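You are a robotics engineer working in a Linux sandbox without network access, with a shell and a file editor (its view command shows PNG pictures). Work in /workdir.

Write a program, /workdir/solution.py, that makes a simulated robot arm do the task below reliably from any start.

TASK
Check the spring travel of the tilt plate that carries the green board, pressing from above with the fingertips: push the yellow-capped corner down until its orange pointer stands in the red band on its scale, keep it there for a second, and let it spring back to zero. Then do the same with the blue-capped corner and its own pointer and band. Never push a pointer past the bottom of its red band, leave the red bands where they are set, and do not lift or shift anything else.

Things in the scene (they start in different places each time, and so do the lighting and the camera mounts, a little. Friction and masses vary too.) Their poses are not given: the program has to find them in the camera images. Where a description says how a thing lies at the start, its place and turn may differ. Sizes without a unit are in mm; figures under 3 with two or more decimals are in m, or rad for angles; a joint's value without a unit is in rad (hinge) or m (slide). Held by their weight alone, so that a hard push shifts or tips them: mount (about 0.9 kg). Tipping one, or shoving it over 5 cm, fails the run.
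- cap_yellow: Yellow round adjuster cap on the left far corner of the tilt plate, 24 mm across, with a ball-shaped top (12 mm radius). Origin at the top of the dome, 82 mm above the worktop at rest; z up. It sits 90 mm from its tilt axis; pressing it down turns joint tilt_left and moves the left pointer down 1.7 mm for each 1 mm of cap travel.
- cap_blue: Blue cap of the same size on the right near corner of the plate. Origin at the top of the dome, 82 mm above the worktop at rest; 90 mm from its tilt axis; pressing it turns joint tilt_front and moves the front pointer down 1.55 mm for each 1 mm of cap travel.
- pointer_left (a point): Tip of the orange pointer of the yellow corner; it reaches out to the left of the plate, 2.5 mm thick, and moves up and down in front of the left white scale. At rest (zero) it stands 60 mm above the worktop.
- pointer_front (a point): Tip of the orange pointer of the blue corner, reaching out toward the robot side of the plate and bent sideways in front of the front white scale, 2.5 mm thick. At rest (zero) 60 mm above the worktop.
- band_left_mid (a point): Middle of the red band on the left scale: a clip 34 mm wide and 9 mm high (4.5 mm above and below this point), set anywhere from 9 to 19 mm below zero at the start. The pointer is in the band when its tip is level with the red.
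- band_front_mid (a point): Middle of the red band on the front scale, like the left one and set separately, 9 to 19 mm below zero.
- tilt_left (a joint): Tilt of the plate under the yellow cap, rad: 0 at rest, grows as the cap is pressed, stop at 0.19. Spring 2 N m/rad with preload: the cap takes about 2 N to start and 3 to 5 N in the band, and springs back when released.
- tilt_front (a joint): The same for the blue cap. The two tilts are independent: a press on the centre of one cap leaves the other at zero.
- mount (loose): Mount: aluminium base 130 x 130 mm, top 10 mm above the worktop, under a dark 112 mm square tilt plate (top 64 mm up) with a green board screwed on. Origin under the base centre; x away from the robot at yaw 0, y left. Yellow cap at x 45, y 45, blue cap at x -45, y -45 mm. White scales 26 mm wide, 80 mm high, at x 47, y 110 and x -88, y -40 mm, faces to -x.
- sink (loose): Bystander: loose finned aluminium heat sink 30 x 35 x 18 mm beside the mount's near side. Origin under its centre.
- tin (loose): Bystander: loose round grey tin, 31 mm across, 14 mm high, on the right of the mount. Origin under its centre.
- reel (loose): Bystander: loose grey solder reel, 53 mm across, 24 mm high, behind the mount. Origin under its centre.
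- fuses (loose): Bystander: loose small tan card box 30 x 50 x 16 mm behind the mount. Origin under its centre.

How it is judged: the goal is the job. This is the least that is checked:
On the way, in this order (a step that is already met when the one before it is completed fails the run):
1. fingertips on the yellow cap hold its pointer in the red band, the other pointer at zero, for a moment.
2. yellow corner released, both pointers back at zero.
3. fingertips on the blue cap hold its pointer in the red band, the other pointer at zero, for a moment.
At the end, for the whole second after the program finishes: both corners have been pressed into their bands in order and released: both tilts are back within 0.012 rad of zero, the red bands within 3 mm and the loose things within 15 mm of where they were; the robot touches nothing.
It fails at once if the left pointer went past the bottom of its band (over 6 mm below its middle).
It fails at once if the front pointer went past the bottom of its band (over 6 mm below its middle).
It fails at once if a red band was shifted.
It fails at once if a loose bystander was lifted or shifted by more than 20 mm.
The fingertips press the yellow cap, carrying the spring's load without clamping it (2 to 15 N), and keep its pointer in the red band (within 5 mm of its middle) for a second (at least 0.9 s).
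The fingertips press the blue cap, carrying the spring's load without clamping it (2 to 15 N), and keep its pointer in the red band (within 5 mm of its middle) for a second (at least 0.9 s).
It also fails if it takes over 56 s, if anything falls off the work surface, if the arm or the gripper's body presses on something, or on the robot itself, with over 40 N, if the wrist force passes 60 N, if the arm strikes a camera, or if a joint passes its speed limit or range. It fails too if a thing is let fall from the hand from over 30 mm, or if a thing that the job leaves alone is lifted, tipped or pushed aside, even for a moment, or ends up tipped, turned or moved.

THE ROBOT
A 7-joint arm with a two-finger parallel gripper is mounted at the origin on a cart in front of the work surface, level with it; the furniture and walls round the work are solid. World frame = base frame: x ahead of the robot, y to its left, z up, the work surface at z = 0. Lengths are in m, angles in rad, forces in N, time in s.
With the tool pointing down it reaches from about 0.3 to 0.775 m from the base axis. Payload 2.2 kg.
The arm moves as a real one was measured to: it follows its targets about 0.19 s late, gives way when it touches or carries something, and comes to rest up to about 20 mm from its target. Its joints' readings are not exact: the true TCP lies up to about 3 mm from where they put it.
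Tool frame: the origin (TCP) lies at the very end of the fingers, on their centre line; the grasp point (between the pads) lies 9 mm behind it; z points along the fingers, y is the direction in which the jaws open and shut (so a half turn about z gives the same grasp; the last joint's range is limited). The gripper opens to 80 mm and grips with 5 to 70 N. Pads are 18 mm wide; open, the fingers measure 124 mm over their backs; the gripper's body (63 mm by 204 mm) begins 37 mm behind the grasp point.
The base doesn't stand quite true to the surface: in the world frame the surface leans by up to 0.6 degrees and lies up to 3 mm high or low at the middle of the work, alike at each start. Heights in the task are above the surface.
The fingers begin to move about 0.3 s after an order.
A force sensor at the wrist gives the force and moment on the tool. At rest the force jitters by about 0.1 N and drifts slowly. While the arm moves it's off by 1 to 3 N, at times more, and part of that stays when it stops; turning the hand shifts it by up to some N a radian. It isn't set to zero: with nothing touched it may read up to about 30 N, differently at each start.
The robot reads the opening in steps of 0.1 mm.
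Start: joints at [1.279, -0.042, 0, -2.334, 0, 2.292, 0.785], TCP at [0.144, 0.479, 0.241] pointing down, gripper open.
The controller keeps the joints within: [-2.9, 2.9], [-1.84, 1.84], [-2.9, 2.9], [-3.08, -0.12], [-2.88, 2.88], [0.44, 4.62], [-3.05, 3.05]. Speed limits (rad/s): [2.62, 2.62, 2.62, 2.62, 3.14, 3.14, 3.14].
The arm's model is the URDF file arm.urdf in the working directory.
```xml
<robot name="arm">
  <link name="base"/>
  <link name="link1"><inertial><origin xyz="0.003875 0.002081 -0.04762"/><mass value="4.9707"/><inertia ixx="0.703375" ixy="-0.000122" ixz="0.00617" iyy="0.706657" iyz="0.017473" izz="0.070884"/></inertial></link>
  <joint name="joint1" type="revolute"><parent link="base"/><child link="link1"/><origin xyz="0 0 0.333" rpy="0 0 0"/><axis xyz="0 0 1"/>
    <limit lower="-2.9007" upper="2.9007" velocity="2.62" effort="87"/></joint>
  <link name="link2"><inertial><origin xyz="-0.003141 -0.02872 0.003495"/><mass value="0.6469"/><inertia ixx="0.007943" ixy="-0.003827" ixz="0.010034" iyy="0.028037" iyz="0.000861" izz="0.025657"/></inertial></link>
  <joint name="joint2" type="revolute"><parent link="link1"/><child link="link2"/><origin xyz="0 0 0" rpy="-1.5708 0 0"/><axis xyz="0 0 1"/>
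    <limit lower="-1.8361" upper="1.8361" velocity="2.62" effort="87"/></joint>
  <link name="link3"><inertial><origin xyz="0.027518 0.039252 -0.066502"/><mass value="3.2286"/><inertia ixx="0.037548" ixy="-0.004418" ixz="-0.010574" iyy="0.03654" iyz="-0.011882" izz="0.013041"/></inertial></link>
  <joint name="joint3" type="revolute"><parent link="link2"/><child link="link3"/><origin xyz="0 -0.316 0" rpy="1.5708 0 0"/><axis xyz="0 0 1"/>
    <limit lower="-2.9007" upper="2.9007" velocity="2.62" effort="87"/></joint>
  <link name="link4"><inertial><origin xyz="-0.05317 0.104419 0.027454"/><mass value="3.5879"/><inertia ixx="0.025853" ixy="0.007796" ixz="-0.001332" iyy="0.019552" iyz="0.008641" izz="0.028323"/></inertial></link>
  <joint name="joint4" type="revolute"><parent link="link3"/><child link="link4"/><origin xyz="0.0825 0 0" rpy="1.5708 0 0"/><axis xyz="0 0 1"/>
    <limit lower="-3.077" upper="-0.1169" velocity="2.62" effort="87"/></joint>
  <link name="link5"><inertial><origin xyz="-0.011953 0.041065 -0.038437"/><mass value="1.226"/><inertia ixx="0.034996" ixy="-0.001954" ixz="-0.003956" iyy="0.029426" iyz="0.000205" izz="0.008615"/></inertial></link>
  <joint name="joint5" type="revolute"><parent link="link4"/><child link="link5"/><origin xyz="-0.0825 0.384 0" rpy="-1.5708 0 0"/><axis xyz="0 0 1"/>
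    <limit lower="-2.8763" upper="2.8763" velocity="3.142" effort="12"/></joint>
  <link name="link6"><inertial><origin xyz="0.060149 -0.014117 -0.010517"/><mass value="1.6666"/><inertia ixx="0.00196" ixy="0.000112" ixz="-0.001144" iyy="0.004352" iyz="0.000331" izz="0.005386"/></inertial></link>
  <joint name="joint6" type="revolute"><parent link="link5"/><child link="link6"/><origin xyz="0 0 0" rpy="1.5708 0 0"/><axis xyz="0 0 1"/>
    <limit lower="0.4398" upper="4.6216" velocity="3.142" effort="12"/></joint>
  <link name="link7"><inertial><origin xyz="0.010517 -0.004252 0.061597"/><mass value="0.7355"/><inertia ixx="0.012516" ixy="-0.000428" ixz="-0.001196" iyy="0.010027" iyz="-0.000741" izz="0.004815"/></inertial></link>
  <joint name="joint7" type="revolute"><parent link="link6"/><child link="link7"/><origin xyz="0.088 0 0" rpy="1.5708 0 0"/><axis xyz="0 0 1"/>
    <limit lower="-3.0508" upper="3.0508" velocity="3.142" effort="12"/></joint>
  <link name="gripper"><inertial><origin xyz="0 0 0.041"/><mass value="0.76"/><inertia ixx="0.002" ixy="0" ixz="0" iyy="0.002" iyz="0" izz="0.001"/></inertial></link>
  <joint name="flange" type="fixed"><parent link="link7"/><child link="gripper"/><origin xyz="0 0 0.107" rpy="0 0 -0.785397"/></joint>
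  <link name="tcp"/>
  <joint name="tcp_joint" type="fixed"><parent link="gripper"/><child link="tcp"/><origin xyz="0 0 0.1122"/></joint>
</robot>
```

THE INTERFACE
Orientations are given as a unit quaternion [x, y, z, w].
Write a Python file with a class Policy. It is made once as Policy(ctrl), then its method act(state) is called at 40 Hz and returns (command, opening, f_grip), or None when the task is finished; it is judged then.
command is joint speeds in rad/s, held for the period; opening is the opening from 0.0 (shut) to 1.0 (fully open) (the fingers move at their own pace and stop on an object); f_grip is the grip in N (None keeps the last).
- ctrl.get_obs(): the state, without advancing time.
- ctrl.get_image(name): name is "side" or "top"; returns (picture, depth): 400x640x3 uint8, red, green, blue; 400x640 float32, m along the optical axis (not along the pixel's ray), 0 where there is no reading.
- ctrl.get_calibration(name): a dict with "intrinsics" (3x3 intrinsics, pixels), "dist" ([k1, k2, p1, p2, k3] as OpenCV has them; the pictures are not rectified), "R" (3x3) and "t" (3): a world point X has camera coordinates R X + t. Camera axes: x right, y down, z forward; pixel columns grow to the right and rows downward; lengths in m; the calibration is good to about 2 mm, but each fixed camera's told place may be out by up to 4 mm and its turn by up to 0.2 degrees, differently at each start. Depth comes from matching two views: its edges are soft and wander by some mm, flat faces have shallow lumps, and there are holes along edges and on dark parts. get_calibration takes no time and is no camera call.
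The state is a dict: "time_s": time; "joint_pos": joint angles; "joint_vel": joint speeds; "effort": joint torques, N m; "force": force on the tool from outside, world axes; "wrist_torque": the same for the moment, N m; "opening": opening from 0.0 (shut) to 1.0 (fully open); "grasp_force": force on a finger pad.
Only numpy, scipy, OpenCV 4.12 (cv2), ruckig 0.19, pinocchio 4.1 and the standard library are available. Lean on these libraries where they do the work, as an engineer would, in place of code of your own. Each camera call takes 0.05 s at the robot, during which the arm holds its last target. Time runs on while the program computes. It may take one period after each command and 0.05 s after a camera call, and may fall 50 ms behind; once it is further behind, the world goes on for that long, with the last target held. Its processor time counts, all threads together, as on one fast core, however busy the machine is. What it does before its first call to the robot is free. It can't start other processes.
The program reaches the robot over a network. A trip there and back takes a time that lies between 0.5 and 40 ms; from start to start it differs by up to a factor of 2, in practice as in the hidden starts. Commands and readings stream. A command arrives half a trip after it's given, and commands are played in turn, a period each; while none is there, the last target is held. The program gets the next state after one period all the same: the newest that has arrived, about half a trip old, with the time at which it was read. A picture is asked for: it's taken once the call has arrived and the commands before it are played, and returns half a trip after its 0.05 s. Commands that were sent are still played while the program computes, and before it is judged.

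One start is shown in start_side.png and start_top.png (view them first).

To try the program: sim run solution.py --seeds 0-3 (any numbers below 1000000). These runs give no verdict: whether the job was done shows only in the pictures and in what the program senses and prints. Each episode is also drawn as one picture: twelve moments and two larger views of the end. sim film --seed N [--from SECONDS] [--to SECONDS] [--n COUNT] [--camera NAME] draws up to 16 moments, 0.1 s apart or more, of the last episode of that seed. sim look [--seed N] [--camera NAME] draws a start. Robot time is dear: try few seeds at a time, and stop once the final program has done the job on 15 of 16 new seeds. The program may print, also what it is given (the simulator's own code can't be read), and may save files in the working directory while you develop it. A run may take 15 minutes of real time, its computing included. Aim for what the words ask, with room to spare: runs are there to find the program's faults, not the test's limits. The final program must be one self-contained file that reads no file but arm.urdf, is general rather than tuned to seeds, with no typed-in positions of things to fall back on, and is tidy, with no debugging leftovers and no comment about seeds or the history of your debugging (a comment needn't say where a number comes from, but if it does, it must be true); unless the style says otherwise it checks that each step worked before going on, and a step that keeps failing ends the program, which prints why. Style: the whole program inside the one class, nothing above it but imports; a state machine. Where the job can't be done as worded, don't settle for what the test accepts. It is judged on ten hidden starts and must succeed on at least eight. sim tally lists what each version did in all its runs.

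View /workdir/start_side.png

View /workdir/start_top.png

```bash
cd /workdir; ls -la; sim --help; sim run --help; sim film --help; sim look --help; python3 -c "import matplotlib; print('mpl')"; nproc
```

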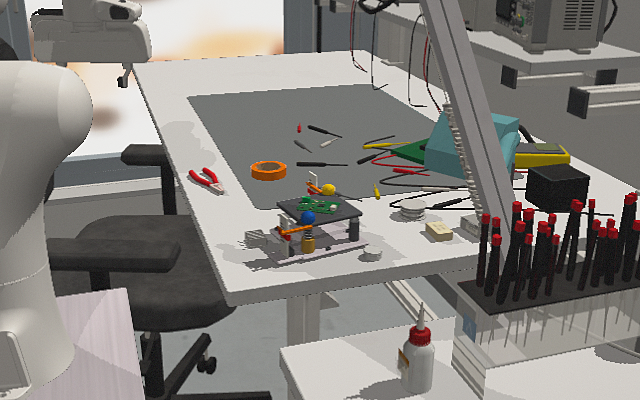

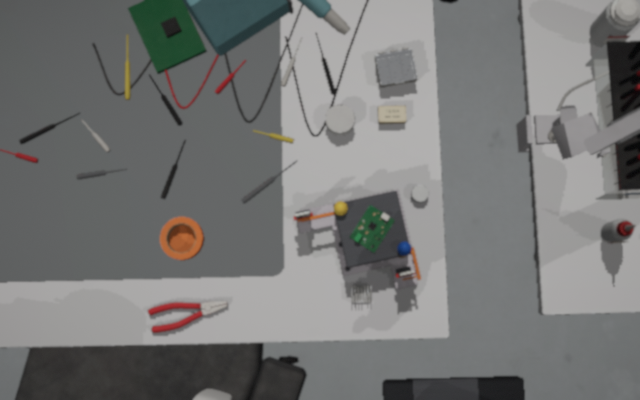

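```text
total 660
drwxr-xr-x  3 agent agent   4096 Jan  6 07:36 .
drwxr-xr-x 23 root  root    4096 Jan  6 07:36 ..
-rw-r--r--  1 agent agent   3568 Jan  1  1970 arm.urdf
drwxr-xr-x  2 agent agent   4096 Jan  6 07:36 pics
-rw-r--r--  1 agent agent 425699 Jan  1  1970 start_side.png
-rw-r--r--  1 agent agent 232583 Jan  1  1970 start_top.png
usage: sim [-h] {run,look,film,tally} ...

positional arguments:
  {run,look,film,tally}

options:
  -h, --help            show this help message and exit
usage: sim run [-h] [--seeds SEEDS] [--film] program

positional arguments:
  program

options:
  -h, --help     show this help message and exit
  --seeds SEEDS
  --film
usage: sim film [-h] [--seed SEED] [--from START] [--to STOP] [--n N]
                [--camera CAMERA]

options:
  -h, --help       show this help message and exit
  --seed SEED
  --from START
  --to STOP
  --n N
  --camera CAMERA
usage: sim look [-h] [--seed SEED] [--camera CAMERA]

options:
  -h, --help       show this help message and exit
  --seed SEED
  --camera CAMERA
4
Traceback (most recent call last):
  File "<string>", line 1, in <module>
    import matplotlib; print('mpl')
    ^^^^^^^^^^^^^^^^^
ModuleNotFoundError: No module named 'matplotlib'
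```

```bash
cd /workdir; mkdir -p data; cat > cap.py <<'E'
import numpy as np, pickle, os, time
class Policy:
    def __init__(s, ctrl): s.c=ctrl
    def act(s, st):
        d={'st':st}
        for n in ('side','top'):
            d[n]=[s.c.get_image(n) for _ in range(4)]
            d[n+'_cal']=s.c.get_calibration(n)
        k=len(os.listdir('data'))
        pickle.dump(d,open(f'data/{k}.pkl','wb'))
        print(k,st,d['side_cal'],d['top_cal'])
        return None
E
sim run cap.py --seeds 0-5; ls data pics; sim look --seed 0 --camera foo
```

```text
seed 0: ran (1.71 s)
  peaks (forces smoothed over 0.04 s; joint_speed as a share of its limit): {'wrist_N': 0.03, 'joint_speed': 0.0}
  printed:
    1 {'time_s': 0.0, 'joint_pos': array([ 1.27889841e+00, -3.69763528e-02,  1.03258270e-04, -2.33350035e+00,
           -2.48420427e-05,  2.29247169e+00,  7.85403194e-01]), 'joint_vel': array([-1.54882180e-03, -1.71480915e-04, -1.29751710e-03, -5.32779793e-05,
            7.75878178e-04,  2.34326803e-03,  2.18699394e-04]), 'effort': array([ 3.36155483e-02, -2.74865394e+01,  6.08330493e-02,  2.10639470e+01,
            4.66382213e-01,  2.41097603e+00,  1.28973238e-03]), 'force': array([ 2.75299693,  5.11962133, -8.56441648]), 'wrist_torque': array([ 0.12683572, -0.16607095, -0.06071702]), 'grasp_force': 0.0, 'opening': 1.000695652173913} {'intrinsics': array([[724.82728819,   0.        , 322.88181973],
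           [  0.        , 724.82728819, 190.51524003],
           [  0.        ,   0.        ,   1.        ]]), 'dist': array([-0.02600277,  0.        ,  0.        ,  0.        ,  0.        ]), 'R': array([[ 0.93656836, -0.35003227, -0.01780789],
           [-0.13986104, -0.32666639, -0.93473417],
           [ 0.32136988,  0.87793307, -0.35490128]]), 't': array([-0.38264384,  0.23990907,  0.91796015])} {'intrinsics': array([[781.15879035,   0.        , 318.9545811 ],
           [  0.        , 781.15879035, 197.23801258],
           [  0.        ,   0.        ,   1.        ]]), 'dist': array([-0.0519655,  0.       ,  0.       ,  0.       ,  0.       ]), 'R': array([[ 4.04548864e-03, -9.99991396e-01,  9.17845479e-04],
           [-9.88782003e-01, -4.13718410e-03, -1.49308521e-01],
           [ 1.49311033e-01, -3.03523168e-04, -9.88790232e-01]]), 't': array([0.31300852, 0.54021652, 1.30933425])}
seed 1: ran (1.71 s)
  peaks (forces smoothed over 0.04 s; joint_speed as a share of its limit): {'wrist_N': 0.03, 'joint_speed': 0.0}
  printed:
    2 {'time_s': 0.0, 'joint_pos': array([ 1.27890052e+00, -3.69744222e-02,  1.00320364e-04, -2.33350245e+00,
           -2.42469411e-05,  2.29247727e+00,  7.85399031e-01]), 'joint_vel': array([-0.0013241 ,  0.00039923,  0.00163439,  0.00127615,  0.00096878,
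            0.0011768 ,  0.00065897]), 'effort': array([ 3.97126567e-02, -2.74411711e+01,  8.26432341e-02,  2.11179528e+01,
            5.06795698e-01,  2.42840063e+00,  5.79387171e-04]), 'force': array([ 0.71497689, -5.0030605 , -2.21175244]), 'wrist_torque': array([-0.05236987,  0.00713944, -0.05298672]), 'grasp_force': 0.0, 'opening': 1.000695652173913} {'intrinsics': array([[724.82728819,   0.        , 322.88181973],
           [  0.        , 724.82728819, 190.51524003],
           [  0.        ,   0.        ,   1.        ]]), 'dist': array([-0.02600277,  0.        ,  0.        ,  0.        ,  0.        ]), 'R': array([[ 0.94150965, -0.33691655, -0.00684204],
           [-0.13598512, -0.36127517, -0.92249027],
           [ 0.30833037,  0.86946391, -0.3859597 ]]), 't': array([-0.39231307,  0.22854928,  0.92781167])} {'intrinsics': array([[781.15879035,   0.        , 318.9545811 ],
           [  0.        , 781.15879035, 197.23801258],
           [  0.        ,   0.        ,   1.        ]]), 'dist': array([-0.0519655,  0.       ,  0.       ,  0.       ,  0.       ]), 'R': array([[-0.01927052, -0.99980543,  0.00421312],
           [-0.99199926,  0.01859388, -0.12486686],
           [ 0.12476422, -0.00658566, -0.99216456]]), 't': array([0.30490169, 0.50261048, 1.32100057])}
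seed 2: ran (1.71 s)
  peaks (forces smoothed over 0.04 s; joint_speed as a share of its limit): {'wrist_N': 0.03, 'joint_speed': 0.0}
  printed:
    3 {'time_s': 0.0, 'joint_pos': array([ 1.27890335e+00, -3.69743501e-02,  1.01675274e-04, -2.33350055e+00,
           -2.65389216e-05,  2.29247896e+00,  7.85400434e-01]), 'joint_vel': array([ 0.00094587,  0.00101237,  0.00089612, -0.00117361,  0.00077907,
            0.00039268,  0.00018394]), 'effort': array([ 3.27970872e-02, -2.74828140e+01,  1.48367565e-02,  2.10634521e+01,
            4.78811336e-01,  2.41405511e+00, -4.77832323e-02]), 'force': array([-0.20736898, -1.80586254, -7.3823183 ]), 'wrist_torque': array([ 0.0587708 ,  0.1084647 , -0.02978181]), 'grasp_force': 0.0, 'opening': 1.000695652173913} {'intrinsics': array([[724.82728819,   0.        , 322.88181973],
           [  0.        , 724.82728819, 190.51524003],
           [  0.        ,   0.        ,   1.        ]]), 'dist': array([-0.02600277,  0.        ,  0.        ,  0.        ,  0.        ]), 'R': array([[ 0.94133342, -0.33714397, -0.01501147],
           [-0.13216304, -0.32735136, -0.93561425],
           [ 0.31052268,  0.88270892, -0.35270474]]), 't': array([-0.39433349,  0.25821642,  0.92234751])} {'intrinsics': array([[781.15879035,   0.        , 318.9545811 ],
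           [  0.        , 781.15879035, 197.23801258],
           [  0.        ,   0.        ,   1.        ]]), 'dist': array([-0.0519655,  0.       ,  0.       ,  0.       ,  0.       ]), 'R': array([[-0.02884781, -0.9995527 , -0.00788634],
           [-0.98910351,  0.02968395, -0.14419814],
           [ 0.14436774,  0.0036406 , -0.98951741]]), 't': array([0.3178394 , 0.51340853, 1.33616746])}
seed 3: ran (1.71 s)
  peaks (forces smoothed over 0.04 s; joint_speed as a share of its limit): {'wrist_N': 0.03, 'joint_speed': 0.0}
  printed:
    0 {'time_s': 0.0, 'joint_pos': array([ 1.27890131e+00, -3.69747291e-02,  9.95711684e-05, -2.33350079e+00,
           -2.14116188e-05,  2.29247616e+00,  7.85401099e-01]), 'joint_vel': array([ 1.43716858e-04,  1.31565839e-03, -3.28084016e-04, -8.15806351e-04,
            3.45555017e-05, -9.24704354e-04, -1.64657724e-05]), 'effort': array([ 7.88577140e-02, -2.74634402e+01,  3.85230342e-02,  2.10220194e+01,
            4.77631844e-01,  2.44038800e+00,  1.00479406e-02]), 'force': array([2.45369561, 0.075887  , 0.39663892]), 'wrist_torque': array([ 0.00109755, -0.03675746, -0.02332823]), 'grasp_force': 0.0, 'opening': 1.000695652173913} {'intrinsics': array([[724.82728819,   0.        , 322.88181973],
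           [  0.        , 724.82728819, 190.51524003],
           [  0.        ,   0.        ,   1.        ]]), 'dist': array([-0.02600277,  0.        ,  0.        ,  0.        ,  0.        ]), 'R': array([[ 0.94184792, -0.33471197,  0.02983939],
           [-0.09719262, -0.35633649, -0.92928892],
           [ 0.32167699,  0.87234867, -0.36814632]]), 't': array([-0.39738578,  0.21867406,  0.92949146])} {'intrinsics': array([[781.15879035,   0.        , 318.9545811 ],
           [  0.        , 781.15879035, 197.23801258],
           [  0.        ,   0.        ,   1.        ]]), 'dist': array([-0.0519655,  0.       ,  0.       ,  0.       ,  0.       ]), 'R': array([[-0.01247368, -0.99989912, -0.00679444],
           [-0.99115257,  0.01326196, -0.13206323],
           [ 0.13214002,  0.00508702, -0.99121801]]), 't': array([0.31072629, 0.51674568, 1.33546208])}
seed 4: ran (1.71 s)
  peaks (forces smoothed over 0.04 s; joint_speed as a share of its limit): {'wrist_N': 0.03, 'joint_speed': 0.0}
  printed:
    5 {'time_s': 0.0, 'joint_pos': array([ 1.27890101e+00, -3.69743335e-02,  1.01080393e-04, -2.33349910e+00,
           -2.38074956e-05,  2.29247601e+00,  7.85396527e-01]), 'joint_vel': array([-4.56398854e-04, -2.17459664e-04, -7.30319778e-04,  3.09150478e-04,
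            6.23940639e-04, -2.97505070e-04, -2.04501995e-05]), 'effort': array([ 4.90782813e-02, -2.75195308e+01,  2.19439934e-02,  2.10717721e+01,
            4.56993252e-01,  2.47378152e+00, -5.87736917e-02]), 'force': array([-6.20394622, -0.59689368, -1.83176096]), 'wrist_torque': array([ 0.0126158 ,  0.18784711, -0.0580796 ]), 'grasp_force': 0.0, 'opening': 1.000695652173913} {'intrinsics': array([[724.82728819,   0.        , 322.88181973],
           [  0.        , 724.82728819, 190.51524003],
           [  0.        ,   0.        ,   1.        ]]), 'dist': array([-0.02600277,  0.        ,  0.        ,  0.        ,  0.        ]), 'R': array([[ 0.93880473, -0.34361372,  0.0239854 ],
           [-0.10469522, -0.35099565, -0.93050576],
           [ 0.32815331,  0.87105205, -0.36549108]]), 't': array([-0.40430745,  0.23829945,  0.91735561])} {'intrinsics': array([[781.15879035,   0.        , 318.9545811 ],
           [  0.        , 781.15879035, 197.23801258],
           [  0.        ,   0.        ,   1.        ]]), 'dist': array([-0.0519655,  0.       ,  0.       ,  0.       ,  0.       ]), 'R': array([[-0.03138268, -0.9995029 ,  0.00301316],
           [-0.98801828,  0.03056603, -0.15127986],
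           [ 0.15111256, -0.00772463, -0.98848638]]), 't': array([0.30913501, 0.53528902, 1.30457378])}
seed 5: ran (1.7 s)
  peaks (forces smoothed over 0.04 s; joint_speed as a share of its limit): {'wrist_N': 0.03, 'joint_speed': 0.0}
  printed:
    4 {'time_s': 0.0, 'joint_pos': array([ 1.27890147e+00, -3.69765673e-02,  1.00532620e-04, -2.33350400e+00,
           -2.34073046e-05,  2.29247336e+00,  7.85395889e-01]), 'joint_vel': array([-7.65832782e-04, -8.97249549e-04,  4.42490016e-04, -7.72338731e-05,
            7.11929306e-04, -1.92785245e-03, -9.11429596e-04]), 'effort': array([ 6.80012760e-02, -2.75305500e+01,  6.35247380e-02,  2.10011366e+01,
            4.48806439e-01,  2.40278797e+00,  1.98038403e-02]), 'force': array([ 1.10013632, -5.99571933, -1.19816364]), 'wrist_torque': array([-0.35328863, -0.11145946,  0.25042713]), 'grasp_force': 0.0, 'opening': 1.000695652173913} {'intrinsics': array([[724.82728819,   0.        , 322.88181973],
           [  0.        , 724.82728819, 190.51524003],
           [  0.        ,   0.        ,   1.        ]]), 'dist': array([-0.02600277,  0.        ,  0.        ,  0.        ,  0.        ]), 'R': array([[ 0.94780823, -0.31840031, -0.01675731],
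           [-0.12883054, -0.33436551, -0.93359648],
           [ 0.29165435,  0.88702928, -0.35793407]]), 't': array([-0.38646866,  0.24109197,  0.92876866])} {'intrinsics': array([[781.15879035,   0.        , 318.9545811 ],
           [  0.        , 781.15879035, 197.23801258],
           [  0.        ,   0.        ,   1.        ]]), 'dist': array([-0.0519655,  0.       ,  0.       ,  0.       ,  0.       ]), 'R': array([[-1.83741633e-02, -9.99831146e-01, -2.62336102e-04],
           [-9.87536300e-01,  1.81892374e-02, -1.56336838e-01],
           [ 1.56315211e-01, -2.61349217e-03, -9.87703763e-01]]), 't': array([0.30931069, 0.52439748, 1.33326699])}
6 run
data:
0.pkl
1.pkl
2.pkl
3.pkl
4.pkl
5.pkl

pics:
refused: cameras: side, top
```

```bash
cd /workdir; cat > v.py <<'E'
import pickle,numpy as np,cv2
rows=[];rows2=[]
for k in range(6):
    d=pickle.load(open(f'data/{k}.pkl','rb'))
    for n,out in (('side',rows),('top',rows2)):
        im=np.mean([x[0] for x in d[n]],0).astype(np.uint8)
        im=d[n][0][0]
        h=cv2.cvtColor(im,cv2.COLOR_RGB2HSV)
        m=((h[...,0]>105)&(h[...,0]<125)&(h[...,1]>170)&(h[...,2]>60)).astype(np.uint8)
        nn,l,s,c=cv2.connectedComponentsWithStats(m); i=1+np.argmax(s[1:,4]); u,v=c[i].astype(int)
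        cal=d[n+'_cal']; print(k,n,u,v,-cal['R'].T@cal['t'], np.std(d[n][0][0].astype(float)-d[n][1][0]))
        if n=='side': cr=im[v-55:v+45,u-50:u+60]
        else: cr=im[v-80:v+50,u-120:u+35]
        f=6 if n=='side' else 4
        out.append(cv2.resize(cr,None,fx=f,fy=f,interpolation=cv2.INTER_NEAREST)[...,::-1])
for nm,r in (('s',rows),('t',rows2)):
    cv2.imwrite(f'pics/{nm}.png',np.vstack([np.hstack(r[:3]),np.hstack(r[3:])]))
E
python3 v.py
```

View /workdir/pics/s.png

View /workdir/pics/t.png

```text
0 side 323 218 [ 0.09653447 -0.86592887  0.55725799] 2.7505299489173884
0 top 392 214 [0.33958173 0.29704837 1.39408838] 0.6823874332391369
1 side 285 218 [ 0.0969213  -0.86147504  0.54322236] 2.6560429146592206
1 top 376 260 [0.33739205 0.31563822 1.37502855] 0.6497545610004964
2 side 316 220 [ 0.11437332 -0.85630635  0.56624817] 2.5498551656563517
2 top 399 223 [0.33965122 0.30419654 1.37212475] 0.681532799176299
3 side 307 227 [ 0.11891614 -0.86258404  0.56098778] 2.6361074481072104
3 top 377 222 [0.32408368 0.29759279 1.39870011] 0.6691955408158913
4 side 302 215 [ 0.12647876 -0.8662839   0.55104438] 2.835214008933716
4 top 364 241 [0.31513496 0.30320456 1.39893661] 0.6877309108549962
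5 side 301 220 [ 0.10348127 -0.854348    0.56672179] 2.5516427199562477
5 top 372 242 [0.34143934 0.30269703 1.36960039] 0.6624112631738608
```

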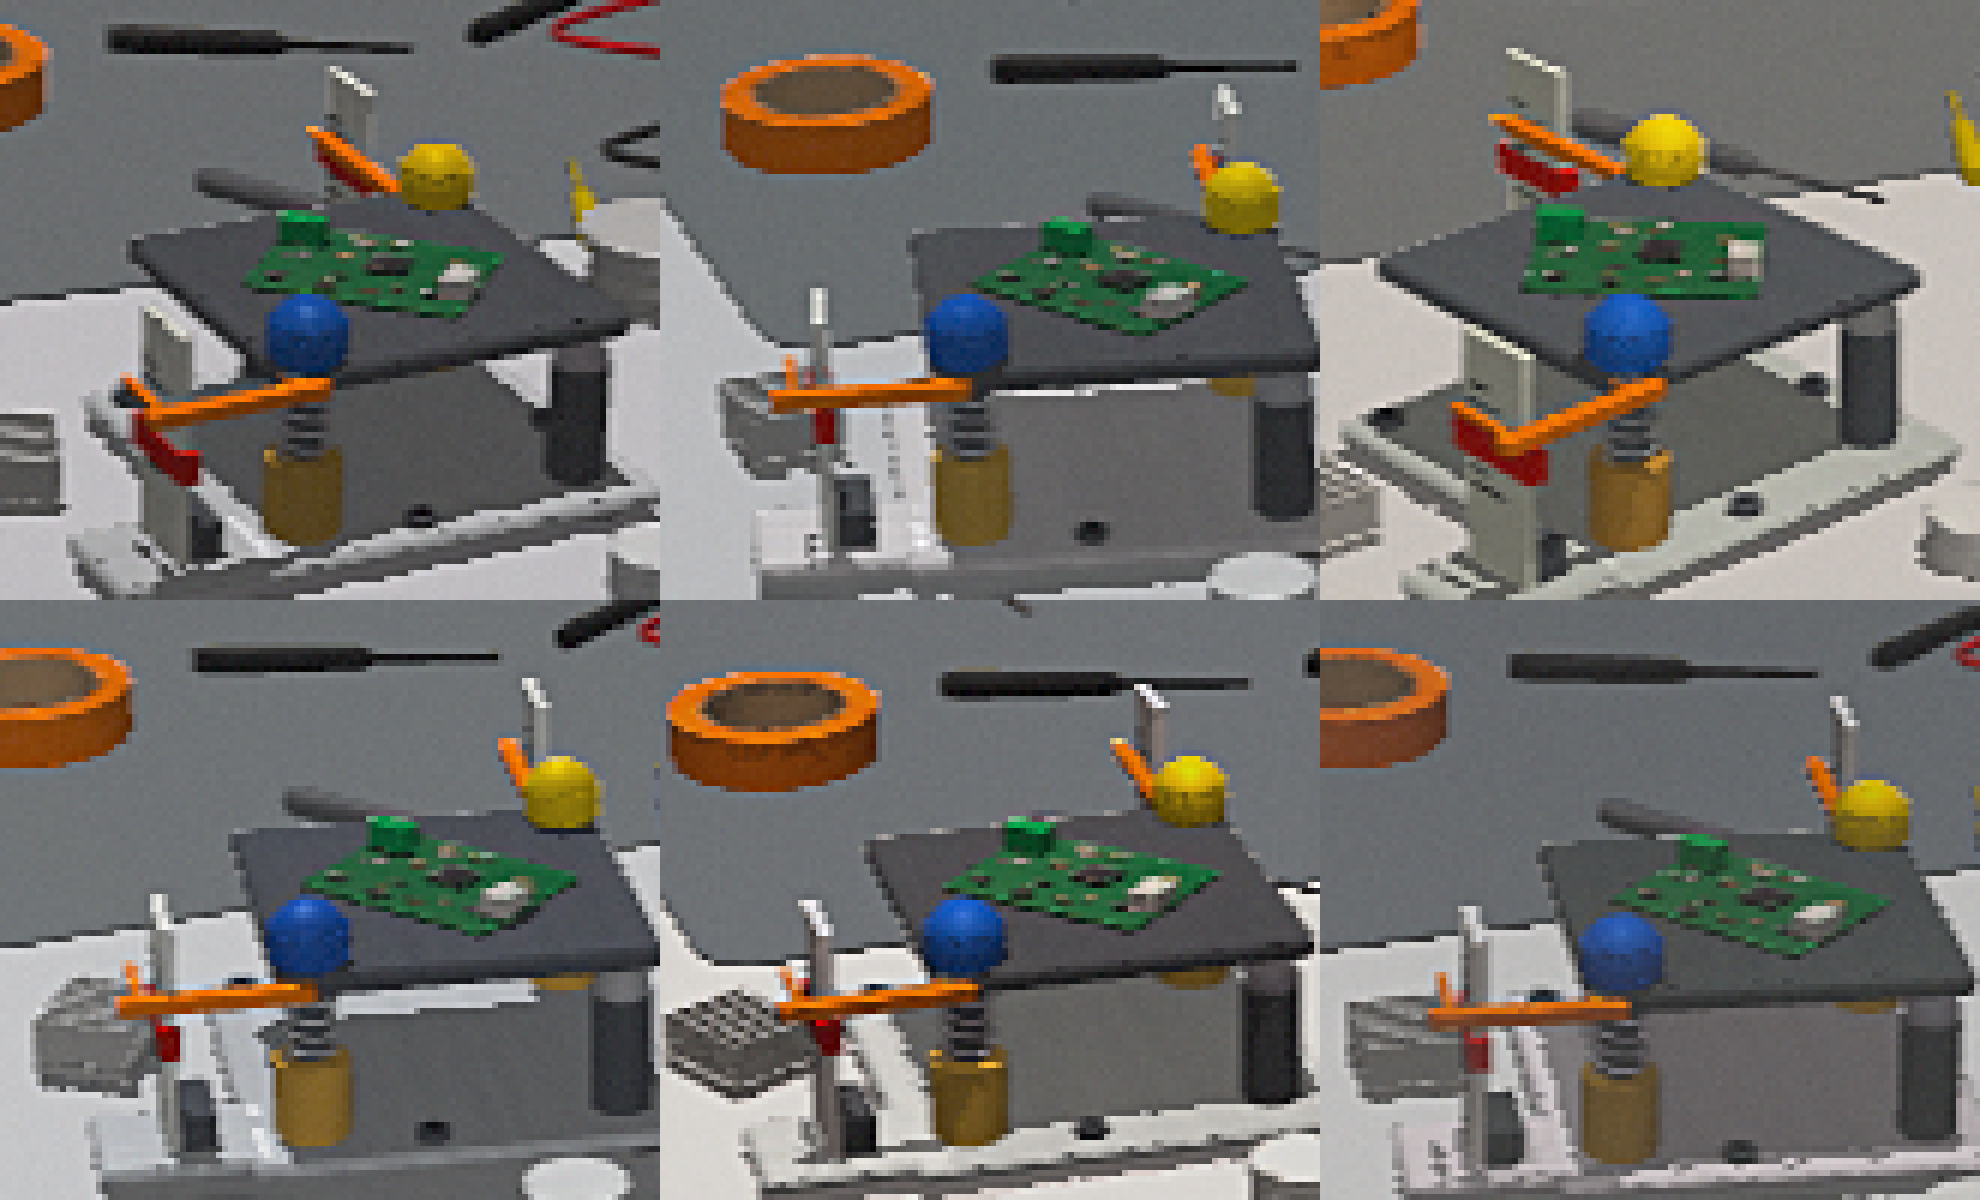

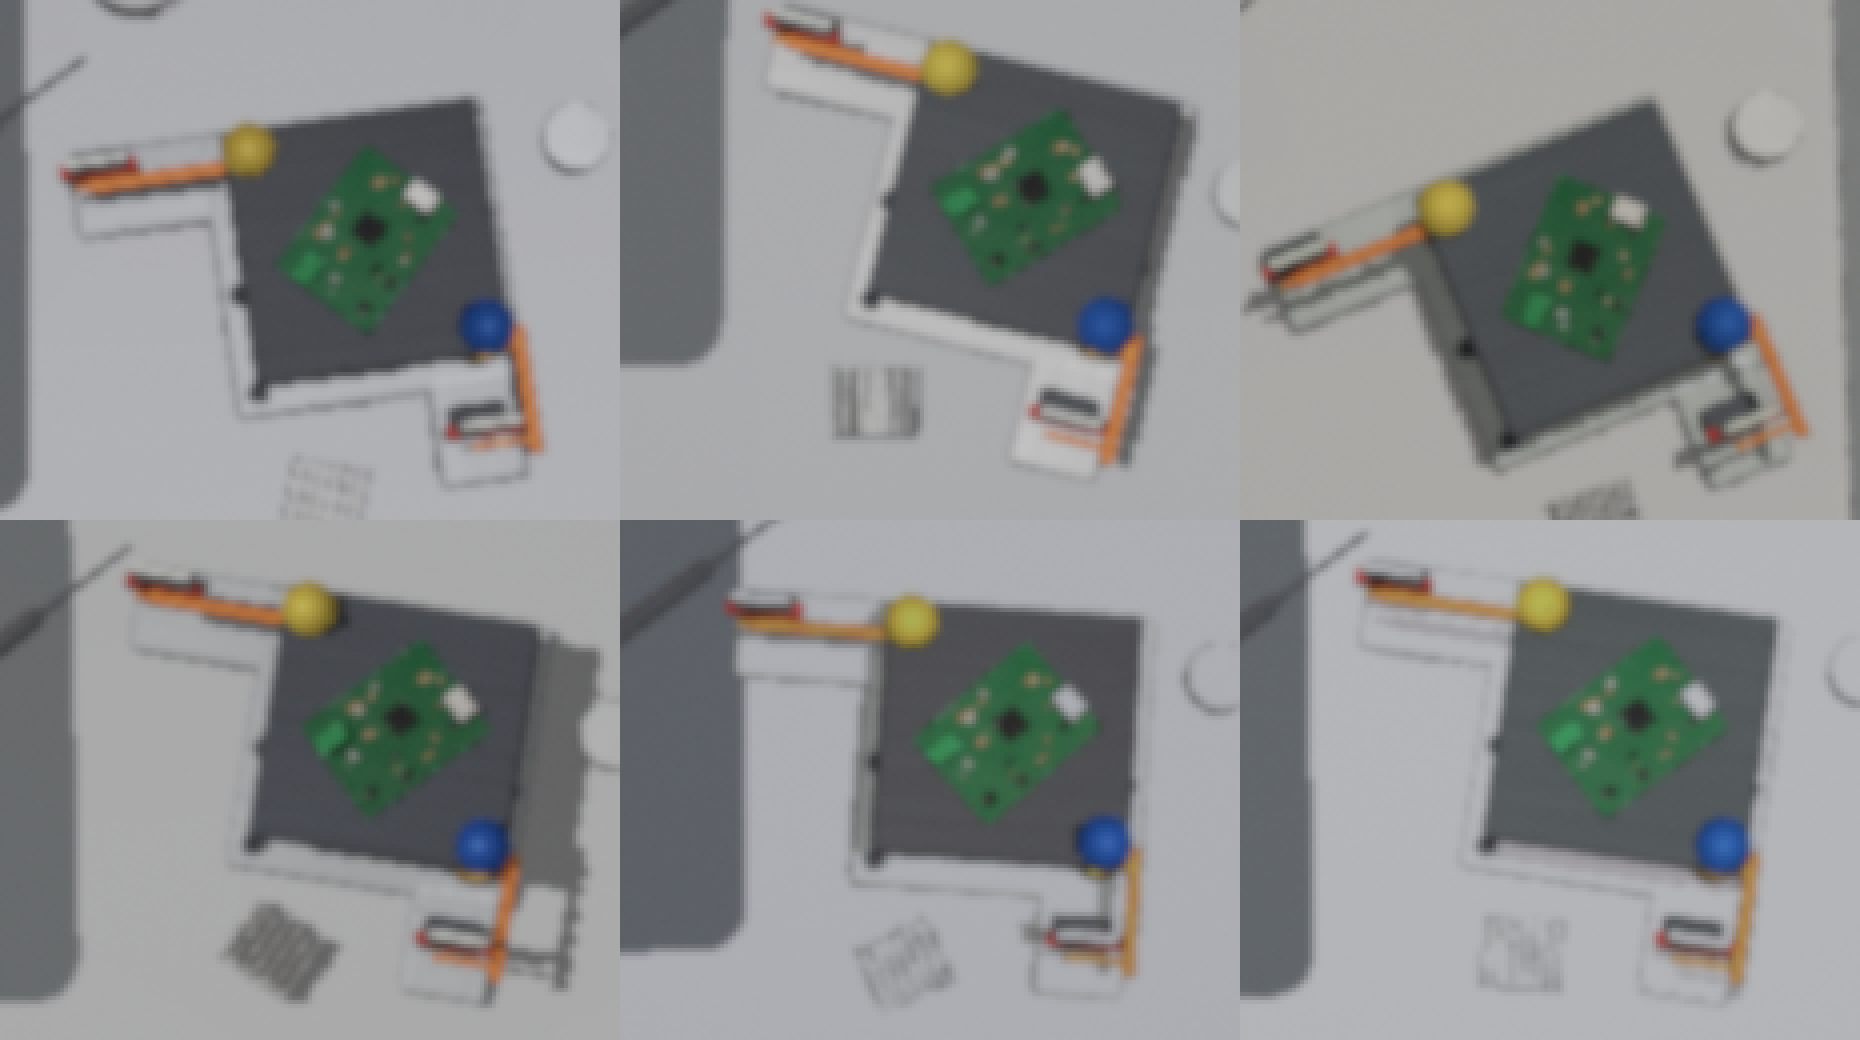

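```bash
cd /workdir; cat > g.py <<'E'
import pickle,numpy as np,cv2
def load(k): return pickle.load(open(f'data/{k}.pkl','rb'))
def ray(cal,uv):
    p=cv2.undistortPoints(np.array(uv,float).reshape(-1,1,2),cal['intrinsics'],cal['dist']).reshape(-1,2)
    return -cal['R'].T@cal['t'], np.c_[p,np.ones(len(p))]@cal['R']
def proj(cal,X):
    return cv2.projectPoints(np.array(X,float).reshape(-1,3),cv2.Rodrigues(cal['R'])[0],cal['t'],cal['intrinsics'],cal['dist'])[0].reshape(-1,2)
def blobs(im,lo,hi):
    h=cv2.cvtColor(im,cv2.COLOR_RGB2HSV); m=cv2.inRange(h,lo,hi)
    n,l,s,c=cv2.connectedComponentsWithStats(m)
    return [(c[i],s[i]) for i in range(1,n) if s[i,4]>50]
if __name__=='__main__':
  out=[]
  for k in range(6):
    d=load(k); P={}
    for n in('top','side'):
        im=np.mean([x[0] for x in d[n]],0).astype(np.uint8); cal=d[n+'_cal']
        B=[b for b in blobs(im,(100,140,40),(125,255,255))]; Y=blobs(im,(22,120,100),(35,255,255))
        def w(b):
            o,r=ray(cal,b[0]); return o+r[0]*(0.072-o[2])/r[0,2]
        best=min(((abs(np.linalg.norm(w(b)-w(y))-.1273)+abs(y[1][2]-y[1][3])*.002,i,j) for i,b in enumerate(B) for j,y in enumerate(Y)))
        b,y=B[best[1]],Y[best[2]]; wb,wy=w(b),w(y); P[n]=(b,y)
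        dep=d[n][0][1]
        zs=[]
        for q in (b,y):
            u,v=np.round(q[0]).astype(int); o,r=ray(cal,q[0]); zs.append((o+r[0]*np.median(dep[v-1:v+2,u-1:u+2])).round(4))
        print(k,n,((wb+wy)/2).round(4),np.degrees(np.arctan2(*(wy-wb)[1::-1]))-45,np.linalg.norm(wy-wb).round(4),b[1][2:],y[1][2:],zs)
        if n=='top':
            u,v=b[0].astype(int); vv,uu=np.mgrid[v-80:v+50,u-120:u+35]; o,r=ray(cal,np.c_[uu.ravel(),vv.ravel()])
            D=dep[vv,uu]; z=(o[2]+r[:,2]*D.ravel()).reshape(D.shape); c=cv2.applyColorMap(np.clip((z+.01)/.1*255,0,255).astype(np.uint8),cv2.COLORMAP_JET); c[D==0]=0
            out.append(cv2.resize(c,None,fx=4,fy=4,interpolation=0))
  cv2.imwrite('pics/d.png',np.vstack([np.hstack(out[:3]),np.hstack(out[3:])]))
E
python3 g.py
```

View /workdir/pics/d.png

```text
0 top [0.5221 0.2279 0.072 ] 7.434434376522198 0.1248 [ 12  12 115] [ 12  12 116] [array([0.4836, 0.1788, 0.0757]), array([0.5592, 0.2775, 0.0773])]
0 side [0.5192 0.2167 0.072 ] 7.664339562633401 0.1282 [ 13  14 148] [12 11 94] [array([0.4846, 0.1773, 0.0666]), array([0.5625, 0.2786, 0.0673])]
1 top [0.4815 0.2509 0.072 ] -13.734441157102761 0.1253 [ 13  13 126] [ 13  12 125] [array([0.427 , 0.2193, 0.0851]), array([0.5337, 0.2836, 0.0811])]
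1 side [0.4748 0.2401 0.072 ] -13.02335966861422 0.1271 [ 14  13 148] [ 12  12 119] [array([0.4214, 0.2083, 0.0712]), array([0.5304, 0.2783, 0.0701])]
2 top [0.4815 0.2197 0.072 ] 20.90563277239451 0.1252 [ 13  13 123] [ 13  13 139] [array([0.4555, 0.1631, 0.0766]), array([0.5067, 0.2769, 0.0748])]
2 side [0.4842 0.202  0.072 ] 20.974141963031144 0.1274 [ 15  13 158] [ 14  12 127] [array([0.4589, 0.1457, 0.0711]), array([0.5101, 0.2601, 0.072 ])]
3 top [0.5226 0.24   0.072 ] -10.611588153825252 0.1257 [ 13  12 123] [ 12  13 115] [array([0.4697, 0.2051, 0.0812]), array([0.574 , 0.2755, 0.0744])]
3 side [0.5188 0.2401 0.072 ] -10.030203060389354 0.1295 [ 14  14 149] [ 13  12 120] [array([0.4649, 0.2002, 0.0733]), array([0.57  , 0.2724, 0.074 ])]
4 top [0.4962 0.2636 0.072 ] -5.112121459991393 0.1249 [ 12  13 120] [ 12  12 120] [array([0.4478, 0.2239, 0.0765]), array([0.5434, 0.3037, 0.0762])]
4 side [0.4957 0.264  0.072 ] -3.845822157059409 0.1323 [ 14  14 145] [11 11 95] [array([0.4451, 0.2177, 0.0732]), array([0.5437, 0.3022, 0.0741])]
5 top [0.5119 0.2421 0.072 ] -10.273552836551296 0.1246 [ 12  12 120] [ 13  12 123] [array([0.4604, 0.2069, 0.075 ]), array([0.5623, 0.2777, 0.0765])]
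5 side [0.5134 0.2331 0.072 ] -10.45557140714083 0.1254 [ 14  13 116] [ 12  11 114] [array([0.461 , 0.1952, 0.0731]), array([0.5675, 0.2744, 0.0695])]
```

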